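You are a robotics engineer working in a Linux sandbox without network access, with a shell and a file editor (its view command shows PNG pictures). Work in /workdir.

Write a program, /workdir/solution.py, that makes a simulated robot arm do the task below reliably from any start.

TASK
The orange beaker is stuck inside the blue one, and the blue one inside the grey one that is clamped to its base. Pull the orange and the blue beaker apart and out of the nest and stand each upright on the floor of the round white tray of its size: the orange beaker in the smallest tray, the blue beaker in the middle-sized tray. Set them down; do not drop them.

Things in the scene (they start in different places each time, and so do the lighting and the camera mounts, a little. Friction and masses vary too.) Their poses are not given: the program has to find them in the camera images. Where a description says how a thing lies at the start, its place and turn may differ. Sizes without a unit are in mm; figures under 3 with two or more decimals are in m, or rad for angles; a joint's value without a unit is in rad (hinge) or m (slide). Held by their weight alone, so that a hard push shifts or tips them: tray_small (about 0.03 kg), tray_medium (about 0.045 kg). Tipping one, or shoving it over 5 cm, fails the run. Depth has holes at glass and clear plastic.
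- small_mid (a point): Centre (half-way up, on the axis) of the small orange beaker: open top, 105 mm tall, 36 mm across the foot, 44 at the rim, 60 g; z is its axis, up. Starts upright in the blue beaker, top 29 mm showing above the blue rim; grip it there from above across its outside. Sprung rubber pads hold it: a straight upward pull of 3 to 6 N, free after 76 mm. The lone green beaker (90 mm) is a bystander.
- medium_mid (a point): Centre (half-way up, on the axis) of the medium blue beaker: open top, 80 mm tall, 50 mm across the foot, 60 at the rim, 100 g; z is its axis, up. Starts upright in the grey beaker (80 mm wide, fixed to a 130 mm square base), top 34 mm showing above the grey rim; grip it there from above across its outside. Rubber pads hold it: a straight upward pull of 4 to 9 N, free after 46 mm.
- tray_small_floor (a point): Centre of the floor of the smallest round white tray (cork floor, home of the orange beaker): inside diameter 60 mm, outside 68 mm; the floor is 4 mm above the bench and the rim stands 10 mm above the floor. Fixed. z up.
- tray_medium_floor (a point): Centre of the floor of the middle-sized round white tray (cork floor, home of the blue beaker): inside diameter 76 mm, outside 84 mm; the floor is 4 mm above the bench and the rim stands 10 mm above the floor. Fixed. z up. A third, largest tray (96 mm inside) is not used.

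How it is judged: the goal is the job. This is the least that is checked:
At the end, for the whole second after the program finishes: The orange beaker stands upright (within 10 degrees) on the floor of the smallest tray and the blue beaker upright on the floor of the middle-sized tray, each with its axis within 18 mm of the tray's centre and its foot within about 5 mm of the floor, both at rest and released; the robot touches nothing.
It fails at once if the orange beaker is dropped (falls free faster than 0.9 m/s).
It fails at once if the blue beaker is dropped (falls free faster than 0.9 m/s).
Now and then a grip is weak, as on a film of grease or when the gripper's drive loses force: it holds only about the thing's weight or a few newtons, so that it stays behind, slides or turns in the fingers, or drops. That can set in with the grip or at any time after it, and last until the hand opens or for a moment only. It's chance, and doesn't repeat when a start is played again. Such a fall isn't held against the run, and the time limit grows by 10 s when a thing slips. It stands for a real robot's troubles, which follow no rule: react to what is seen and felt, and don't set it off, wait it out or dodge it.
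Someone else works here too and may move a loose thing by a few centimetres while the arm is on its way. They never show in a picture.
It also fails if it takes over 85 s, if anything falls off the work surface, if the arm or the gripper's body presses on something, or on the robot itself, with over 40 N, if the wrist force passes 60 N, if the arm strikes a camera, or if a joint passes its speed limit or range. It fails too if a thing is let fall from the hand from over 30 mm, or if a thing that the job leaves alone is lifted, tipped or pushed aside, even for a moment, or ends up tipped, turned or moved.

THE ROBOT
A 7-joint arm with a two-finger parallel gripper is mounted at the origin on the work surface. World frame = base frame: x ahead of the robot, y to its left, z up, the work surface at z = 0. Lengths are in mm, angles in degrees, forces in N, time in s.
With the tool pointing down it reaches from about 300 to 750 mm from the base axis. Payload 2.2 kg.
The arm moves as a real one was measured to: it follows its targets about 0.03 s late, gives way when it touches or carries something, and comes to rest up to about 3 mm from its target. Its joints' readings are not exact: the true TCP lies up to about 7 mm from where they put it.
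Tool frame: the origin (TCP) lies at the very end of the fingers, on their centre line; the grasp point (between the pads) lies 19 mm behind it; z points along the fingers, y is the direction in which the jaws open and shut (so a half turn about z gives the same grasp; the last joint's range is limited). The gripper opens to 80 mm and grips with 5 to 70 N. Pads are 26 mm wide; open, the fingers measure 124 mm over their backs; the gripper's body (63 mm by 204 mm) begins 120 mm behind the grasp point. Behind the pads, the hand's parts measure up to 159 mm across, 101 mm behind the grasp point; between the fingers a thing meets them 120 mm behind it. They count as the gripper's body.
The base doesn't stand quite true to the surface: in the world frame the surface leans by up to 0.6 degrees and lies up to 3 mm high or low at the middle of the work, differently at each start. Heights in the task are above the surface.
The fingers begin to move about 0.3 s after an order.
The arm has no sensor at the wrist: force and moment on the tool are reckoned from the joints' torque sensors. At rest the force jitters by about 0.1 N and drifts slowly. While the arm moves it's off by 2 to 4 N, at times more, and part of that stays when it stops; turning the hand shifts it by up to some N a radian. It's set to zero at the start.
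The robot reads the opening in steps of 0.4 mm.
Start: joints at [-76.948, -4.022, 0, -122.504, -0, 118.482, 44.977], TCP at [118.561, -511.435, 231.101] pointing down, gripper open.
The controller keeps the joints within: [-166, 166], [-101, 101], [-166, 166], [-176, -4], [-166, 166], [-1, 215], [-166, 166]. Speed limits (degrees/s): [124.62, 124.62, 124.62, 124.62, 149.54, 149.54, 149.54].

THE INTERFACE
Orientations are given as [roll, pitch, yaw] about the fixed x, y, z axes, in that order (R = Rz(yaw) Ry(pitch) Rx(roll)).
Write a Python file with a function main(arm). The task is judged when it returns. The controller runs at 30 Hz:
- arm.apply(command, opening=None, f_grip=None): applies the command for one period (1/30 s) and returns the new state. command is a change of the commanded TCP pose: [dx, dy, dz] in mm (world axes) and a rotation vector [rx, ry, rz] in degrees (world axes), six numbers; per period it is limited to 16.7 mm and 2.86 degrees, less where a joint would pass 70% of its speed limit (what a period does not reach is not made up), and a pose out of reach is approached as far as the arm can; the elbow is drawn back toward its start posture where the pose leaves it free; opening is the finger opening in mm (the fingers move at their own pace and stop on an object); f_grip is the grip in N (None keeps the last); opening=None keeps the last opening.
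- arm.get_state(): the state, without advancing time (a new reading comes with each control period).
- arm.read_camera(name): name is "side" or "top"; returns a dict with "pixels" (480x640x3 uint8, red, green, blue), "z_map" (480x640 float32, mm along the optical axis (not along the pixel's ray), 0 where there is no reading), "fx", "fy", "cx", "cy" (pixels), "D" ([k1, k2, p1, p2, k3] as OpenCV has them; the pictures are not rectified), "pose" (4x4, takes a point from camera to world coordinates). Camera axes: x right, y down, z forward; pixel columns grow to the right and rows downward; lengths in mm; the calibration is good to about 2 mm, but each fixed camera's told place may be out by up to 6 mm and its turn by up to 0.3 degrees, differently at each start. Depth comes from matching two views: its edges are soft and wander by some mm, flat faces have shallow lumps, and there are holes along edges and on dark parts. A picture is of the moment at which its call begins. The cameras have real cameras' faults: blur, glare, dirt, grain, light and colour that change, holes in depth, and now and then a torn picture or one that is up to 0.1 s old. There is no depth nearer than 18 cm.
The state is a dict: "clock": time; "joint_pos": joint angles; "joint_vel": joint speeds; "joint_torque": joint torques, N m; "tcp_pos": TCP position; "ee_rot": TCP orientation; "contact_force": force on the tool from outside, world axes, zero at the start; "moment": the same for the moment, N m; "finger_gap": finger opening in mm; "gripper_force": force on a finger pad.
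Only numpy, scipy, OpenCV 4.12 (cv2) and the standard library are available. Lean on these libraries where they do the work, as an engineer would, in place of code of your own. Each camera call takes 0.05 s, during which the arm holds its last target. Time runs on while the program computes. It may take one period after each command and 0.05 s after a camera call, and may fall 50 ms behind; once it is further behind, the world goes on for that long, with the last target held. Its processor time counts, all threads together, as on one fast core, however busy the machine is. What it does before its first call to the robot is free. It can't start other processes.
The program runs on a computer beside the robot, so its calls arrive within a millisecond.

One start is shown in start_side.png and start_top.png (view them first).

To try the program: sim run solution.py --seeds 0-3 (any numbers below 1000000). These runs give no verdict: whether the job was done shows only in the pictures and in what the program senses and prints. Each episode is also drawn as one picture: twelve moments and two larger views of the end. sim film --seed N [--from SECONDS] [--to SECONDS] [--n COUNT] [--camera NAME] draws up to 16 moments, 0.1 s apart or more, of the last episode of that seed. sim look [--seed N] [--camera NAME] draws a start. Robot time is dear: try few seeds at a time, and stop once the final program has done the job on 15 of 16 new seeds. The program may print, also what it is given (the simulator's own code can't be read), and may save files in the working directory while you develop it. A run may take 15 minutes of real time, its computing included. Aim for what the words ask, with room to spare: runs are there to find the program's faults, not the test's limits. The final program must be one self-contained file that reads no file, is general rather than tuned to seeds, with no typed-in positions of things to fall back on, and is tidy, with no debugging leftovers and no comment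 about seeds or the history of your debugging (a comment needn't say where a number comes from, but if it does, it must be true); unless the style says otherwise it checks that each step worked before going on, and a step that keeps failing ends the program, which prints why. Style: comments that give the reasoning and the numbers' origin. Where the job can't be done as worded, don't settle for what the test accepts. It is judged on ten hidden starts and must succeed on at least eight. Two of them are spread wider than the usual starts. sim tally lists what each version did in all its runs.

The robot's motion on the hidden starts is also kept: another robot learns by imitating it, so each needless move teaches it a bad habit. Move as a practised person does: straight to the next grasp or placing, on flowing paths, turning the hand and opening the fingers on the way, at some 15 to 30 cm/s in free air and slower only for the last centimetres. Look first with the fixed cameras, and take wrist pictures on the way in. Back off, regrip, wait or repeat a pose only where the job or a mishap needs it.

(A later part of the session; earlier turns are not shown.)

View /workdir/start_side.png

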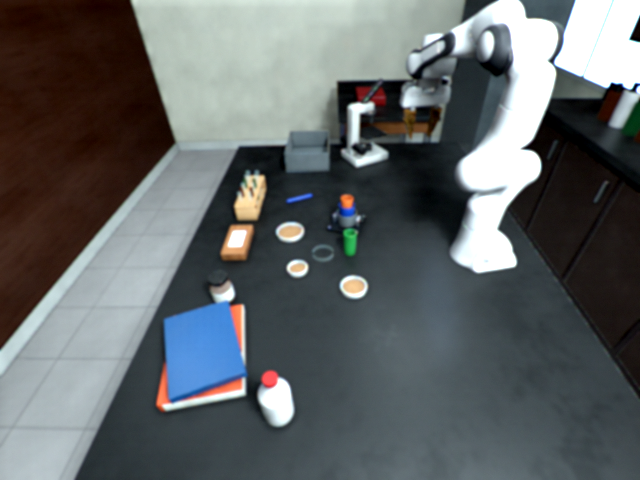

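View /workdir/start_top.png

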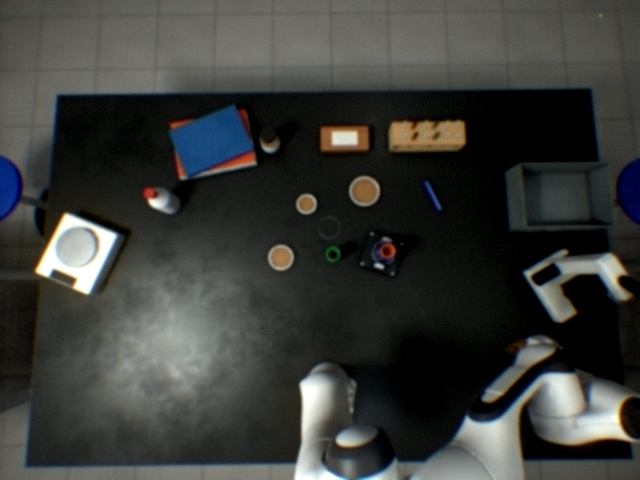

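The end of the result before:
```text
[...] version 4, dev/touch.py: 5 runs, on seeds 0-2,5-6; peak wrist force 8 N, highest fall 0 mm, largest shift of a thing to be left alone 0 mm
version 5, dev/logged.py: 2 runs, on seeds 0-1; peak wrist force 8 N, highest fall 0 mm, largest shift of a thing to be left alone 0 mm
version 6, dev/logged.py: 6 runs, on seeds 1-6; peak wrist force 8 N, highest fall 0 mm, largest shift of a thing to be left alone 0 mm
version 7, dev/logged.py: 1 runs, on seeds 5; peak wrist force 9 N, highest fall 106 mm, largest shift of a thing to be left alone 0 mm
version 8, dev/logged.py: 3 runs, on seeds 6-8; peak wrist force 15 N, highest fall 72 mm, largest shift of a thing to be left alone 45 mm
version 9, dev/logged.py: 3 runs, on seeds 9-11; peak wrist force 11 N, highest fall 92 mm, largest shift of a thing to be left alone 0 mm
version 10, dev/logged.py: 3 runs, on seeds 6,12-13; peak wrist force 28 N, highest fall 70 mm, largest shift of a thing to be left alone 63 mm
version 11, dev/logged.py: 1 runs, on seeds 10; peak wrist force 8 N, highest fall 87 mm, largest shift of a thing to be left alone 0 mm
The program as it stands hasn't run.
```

```bash
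cd /workdir && sed -n 1000,1160p solution.py; ls data; cat dev/t9.py dev/t10.py dev/show.py
```

```text
        offset, seen = self.sight(goal, gate, lambda view: self.measure_grasp(view, beaker))
        goal = Pose(goal.pos + (seen - foot) - (offset - self.offset), goal.rot)
        self.offset, scene.beakers[beaker] = offset, Pose(seen, rot)
        if length(seen - foot) > 12:
            raise Mishap("it has moved, and perhaps turned")
        self.aim(goal, gate, (0, CLOSE_SPEED))
        if hand.descend(goal.pos[2] + 17):
            raise Blocked
        hand.reaching = False
        return goal

    def grip(self, beaker):
        """Use the closing time for a new look round, then check that the gap fits the beaker."""
        hand, scene = self.hand, self.scene
        views = self.both_views()
        scene.track_tray(views, beaker.tray)
        hand.step()
        scene.note_obstacles(views, self.seen_hand())
        gaps = deque(maxlen=3)
        for _ in range(round(1.5 / PERIOD)):
            hand.step()
            gaps.append(hand.gap)
            if len(gaps) == 3 and np.ptp(gaps) < 0.5 and hand.gap < WIDE_OPEN - 3:
                break
        # The soft fingers read about 4 mm less than the width they hold.
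        if not beaker.foot - 7 < hand.gap < beaker.rim + 2:
            raise Mishap(f"the fingers stopped at {hand.gap:.0f} mm, which is not the beaker")
        hand.held_gap = hand.gap
        scene.skyline = scene.skyline_without(beaker)
        # The flat pads bring the beaker's axis into the plane half-way between them.
        foot, rot = in_frame(scene.beakers[beaker], self.seen_hand())
        self.held = Pose(foot * [1, 0, 1], stand_up(unit(rot[:, 2] * [1, 0, 1])).T)

    def carry(self, beaker):
        """Pull straight up until the beaker is free, go over to the tray and aim at its floor."""
        hand, scene = self.hand, self.scene
        foot, gate = scene.beakers[beaker].pos, TRAY_HEIGHT - TRAY_FLOOR + GATE
        stuck = scene.outer_rim(beaker) - foot[2] if scene.is_nested(beaker, foot) else 0
        start = Pose(hand.lead.pos + (stuck + CARRY_MARGIN) * UP, hand.lead.rot)
        found = self.plan_carry(beaker, self.held, start, hand.joints)
        for _ in range(ATTEMPTS):
            if not found:
                raise Mishap("the tray is out of reach with this grip")
            goal, plan = found
            self.set_off(*plan)
            self.offset, foot, rim, _ = self.sight(goal, gate, lambda v: self.measure_placing(v, beaker))
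            self.held = Pose(foot, stand_up(unit(rim - foot)).T)
            aimed = self.placing(beaker, self.held, goal.rot)
            lean = tilt_of(goal.rot @ self.held.rot[:, 2])
            if length(aimed.pos - goal.pos) < 16 and lean <= HARMLESS_TILT:
                return aimed
            # The tray has been moved or the beaker has shifted in the fingers: go over and re-aim.
            found = self.plan_carry(beaker, self.held, hand.lead, hand.joints, gate + 5, GATE)
        raise Mishap("the beaker will not stay over the tray")

    def set_down(self, beaker, goal):
        """Lower until the floor is felt; False if it is felt too early, as on the tray's rim."""
        hand, gate = self.hand, TRAY_HEIGHT - TRAY_FLOOR + GATE
        floor = self.scene.floor(beaker)
        self.scene.beakers[beaker] = Pose(floor, UPRIGHT)
        self.exit_z = floor[2] - self.offset[2] + beaker.height + 2 * GATE
        self.aim(goal, gate, (7, CLOSE_SPEED), (-10, TOUCH_SPEED))
        # A slippery grip may slide down the standing beaker unfelt: 10 mm past the floor will do.
        hand.descend(goal.pos[2] - 9.5)
        return hand.pose.pos[2] < goal.pos[2] + 7

    def release(self, beaker):
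        hand, scene = self.hand, self.scene
        hand.held_gap, self.held, hand.opening = None, None, WIDE_OPEN
        scene.add(beaker, Pose(scene.floor(beaker), UPRIGHT))
        for _ in range(round(1.5 / PERIOD)):
            hand.step()
            if hand.gap > beaker.rim + 6:
                break
        else:
            raise Mishap("the fingers do not open")
        if not scene.shows_home([self.side_view()], beaker):
            raise Mishap("the beaker is not seen standing in its tray")

    def place(self, beaker):
        for attempt in range(ATTEMPTS):
            try:
                goal = self.carry(beaker)
                # Felt high again after a fresh aim, it is the height that is off; the look tells.
                if not self.set_down(beaker, goal) and attempt == 0:
                    raise Mishap("it touched down too high")
                return self.release(beaker)
            except Mishap as mishap:
                if not self.hand.held_gap:
                    raise
                self.report(beaker, mishap)
        raise Failure(f"the {beaker.name} beaker, still in the hand, cannot be set down")

    def report(self, beaker, mishap):
        print(f"{self.hand.state['clock']:.1f} s, {beaker.name} beaker: {mishap}.")

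    def recover(self, beaker):
        """Open, get clear and find where the beaker has got to; True if that is its tray."""
        hand, scene = self.hand, self.scene
        self.held, hand.opening, hand.reaching = None, WIDE_OPEN, False
        hand.rise_to(self.exit_z)
        hand.settle()
        last, misses = None, 0
        for _ in range(30):         # about 8 s of looking
            views = self.both_views()
            pose = scene.search(views, beaker, self.seen_hand())
            # It may still be rolling, unless the nest's pads hold it.
            still = pose and last and length(pose.pos - last.pos) < 3
            if still or pose and scene.is_nested(beaker, pose.pos):
                scene.track_tray(views, beaker.tray)
                scene.add(beaker, pose)
                return scene.is_home(beaker, pose)
            last, misses = pose, misses + (not pose)
            if not pose and misses in (2, 5):
                self.step_aside()
        raise Failure(f"the {beaker.name} beaker is nowhere to be seen at rest")

    def step_aside(self):
        """Uncover what is under the arm: swing 25 degrees away from the side camera, 250 mm up."""
        pos, rot = self.hand.lead
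        swing = turn(np.radians(-25 if pos[1] > -300 else 25) * UP)
        self.hand.follow([Pose(pos + 40 * UP, rot), Pose(np.r_[(swing @ pos)[:2], 250], swing @ rot)],
                         np.array([LIFT_SPEED, TRAVEL_SPEED]))
        self.hand.settle()

    def transfer(self, beaker):
        for _ in range(GRIPS):
            try:
                self.pick(beaker)
                return self.place(beaker)
            except Mishap as mishap:
                self.report(beaker, mishap)
            if self.recover(beaker):
                return
        raise Failure(f"the {beaker.name} beaker failed {GRIPS} times")

    def run(self):
        todo = [ORANGE, BLUE]
        for _ in range(ATTEMPTS):
            for beaker in todo:
                self.transfer(beaker)
            self.hand.rise_to(self.exit_z)
            self.hand.settle()
            views = self.both_views()
            doubtful = [b for b in (ORANGE, BLUE) if not self.scene.shows_home(views, b)]
            todo = [b for b in doubtful if not self.recover(b)]
            if not todo:
                return
        raise Failure("the beakers do not stay in their trays")


def main(arm):
    cv2.setNumThreads(1)
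    try:
        Job(arm).run()
    except (Failure, Mishap) as why:
        print(f"Stopped: {why}.")
    else:
        print("Done: both beakers are seen standing in their trays.")
g_1799224469455525492.pkl
g_1799224469548843068.pkl
g_1799224469617728258.pkl
g_1799224469809601735.pkl
t_1799225075443996178.pkl
t_1799225075872048534.pkl
t_1799225075918444467.pkl
t_1799226047226239050.pkl
t_1799226047549227701.pkl
x0.pkl
x1.pkl
import sys,glob,pickle,time;sys.path.insert(0,'.');sys.path.insert(0,'dev')
import solution as S, v1
from solution import *
from rep import load
from show import sheet
cv2.setNumThreads(1);np.set_printoptions(precision=1,suppress=True,linewidth=220)
def pose(st):return Pose(st['tcp_pos'],Rotation.from_euler('xyz',st['ee_rot'],degrees=True).as_matrix())
seen=set();T=[]
for n in sorted(glob.glob('old/*.pkl')+glob.glob('logs/*.pkl')):
    P=pickle.load(open(n[:-4]+'.p0','rb'));key=round(P[0][2]['pose'][0,3],2)
    if key in seen:continue
    seen.add(key);top,side=View('top',P[0][2]),View('side',P[1][2]);bt,bs=Bench(top),Bench(side)
    o=v1.Scene(P[0][2],P[1][2],pose(P[0][1]));print(n,'old shift',o.top_shift)
    t1=v1.find_trays(v1.View('top',P[0][2]),bt)
    for size,p in t1.items():
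        t=fit_tray(top,size,p);f=fit_tray(side,size,bs.under(p),25);g=v1.fit([v1.View('side',P[1][2])],v1.TRAY_TINT,v1.tray_shape(size),bs.under(p),slack=30,reach=25,flat=True)
        print('   ',size,'top new-old',(t.pos-p)[:2],'%.2f'%t.support,' side-top new',(f.pos-t.pos)[:2],'%.2f'%f.support,' old',(g.pos-p)[:2],'%.2f'%g.support)
        if size==68:
            u0,v0=(side.project(f.pos[None])[0,:2]-[17,16]).astype(int)
            im=cv2.resize((255*(side.pixels[v0:v0+30,u0:u0+36,::-1]/255.)**.7).astype(np.uint8),None,fx=10,fy=10,interpolation=cv2.INTER_CUBIC)
            for so in tray_model(size,f.pos-side.origin).values():
                cv2.polylines(im,[cv2.convexHull(((side.project(so[0].corners+f.pos)[:,:2]-[u0,v0]+.5)*10).astype(np.int32))],True,(255,255,0))
            T.append(im)
    a=fit([side],beaker_model(ORANGE,True),o.nest,slack=(20,20,0));p=o.nest-o.top_shift;b=fit([top],beaker_model(ORANGE,True),bt.under(p)+19*UP,slack=(20,20,0));print('    beaker side-top',(a.pos-b.pos)[:2])
sheet(T,5)
import sys,glob,pickle,time;sys.path.insert(0,'.');sys.path.insert(0,'dev')
import solution as S
from solution import *
from show import sheet
seen=set();T=[];mm=cv2.minMaxLoc
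for n in sorted(glob.glob('old/*.pkl')+glob.glob('logs/*.pkl')):
    P=pickle.load(open(n[:-4]+'.p0','rb'));key=round(P[0][2]['pose'][0,3],2)
    if key in seen:continue
    seen.add(key);top=View('top',P[0][2]);o=[]
    def f(m):
        r=mm(m);m2=cv2.circle(m.copy(),r[3],10,0,-1);o.append('%.2f/%.2f'%(r[1],m2.max()));return r
    cv2.minMaxLoc=f;t=find_trays(top,Bench(top));print(n,o,list(t))
    T.append(cv2.resize(top.pixels[130:330,180:480,::-1],None,fx=1.5,fy=1.5))
sheet(T,4)
# draw fits: show.py log idx...
import sys;sys.path.insert(0,'.');sys.path.insert(0,'dev')
from solution import *
FINGER_TINT=AMBER_TINT
from rep import load
def tiles(L,idx,S=5,W=70):
  out=[]
  for i in idx:
    n,st,shot=L['pics'][i];v=View(n,shot)
    fs=[f for f in L['fits'] if f[0]-1==i or (n=='side' and f[0]-2==i and L['pics'][i+1][0]=='top' and L['pics'][i+1][1]['clock']-st['clock']<.1)]
    c=v.project(np.array([st['tcp_pos']-[0,0,20]]))[0,:2]
    u0,v0=np.clip((c-[W/2,W*.6]).astype(int),0,[640-W,480-int(W*1.3)])
    im=cv2.resize(v.pixels[v0:v0+int(W*1.3),u0:u0+W,::-1],None,fx=S,fy=S,interpolation=cv2.INTER_CUBIC)
    for f in fs[-3:]:
        pos,rot,sup=f[5]
        for cs in ([f[6][:10],f[6][10:]] if len(f[6])==20 else [f[6]]):
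            uv=(v.project(cs@rot.T+pos)[:,:2]-[u0,v0]+.5)*S
            cv2.polylines(im,[cv2.convexHull(uv.astype(np.int32))],True,(255,255,0),1)
    cv2.putText(im,'#%d %.1fs'%(i,st['clock']),(2,14),0,.5,(0,255,255));out.append(im)
  return out
def sheet(t,n=5,f='pics/a.png'):
    while len(t)%n:t.append(t[0]*0)
    cv2.imwrite(f,np.vstack([np.hstack(t[i:i+n]) for i in range(0,len(t),n)]))
if __name__=='__main__':
    sheet(tiles(load(sys.argv[1]),map(int,sys.argv[2:])))
```

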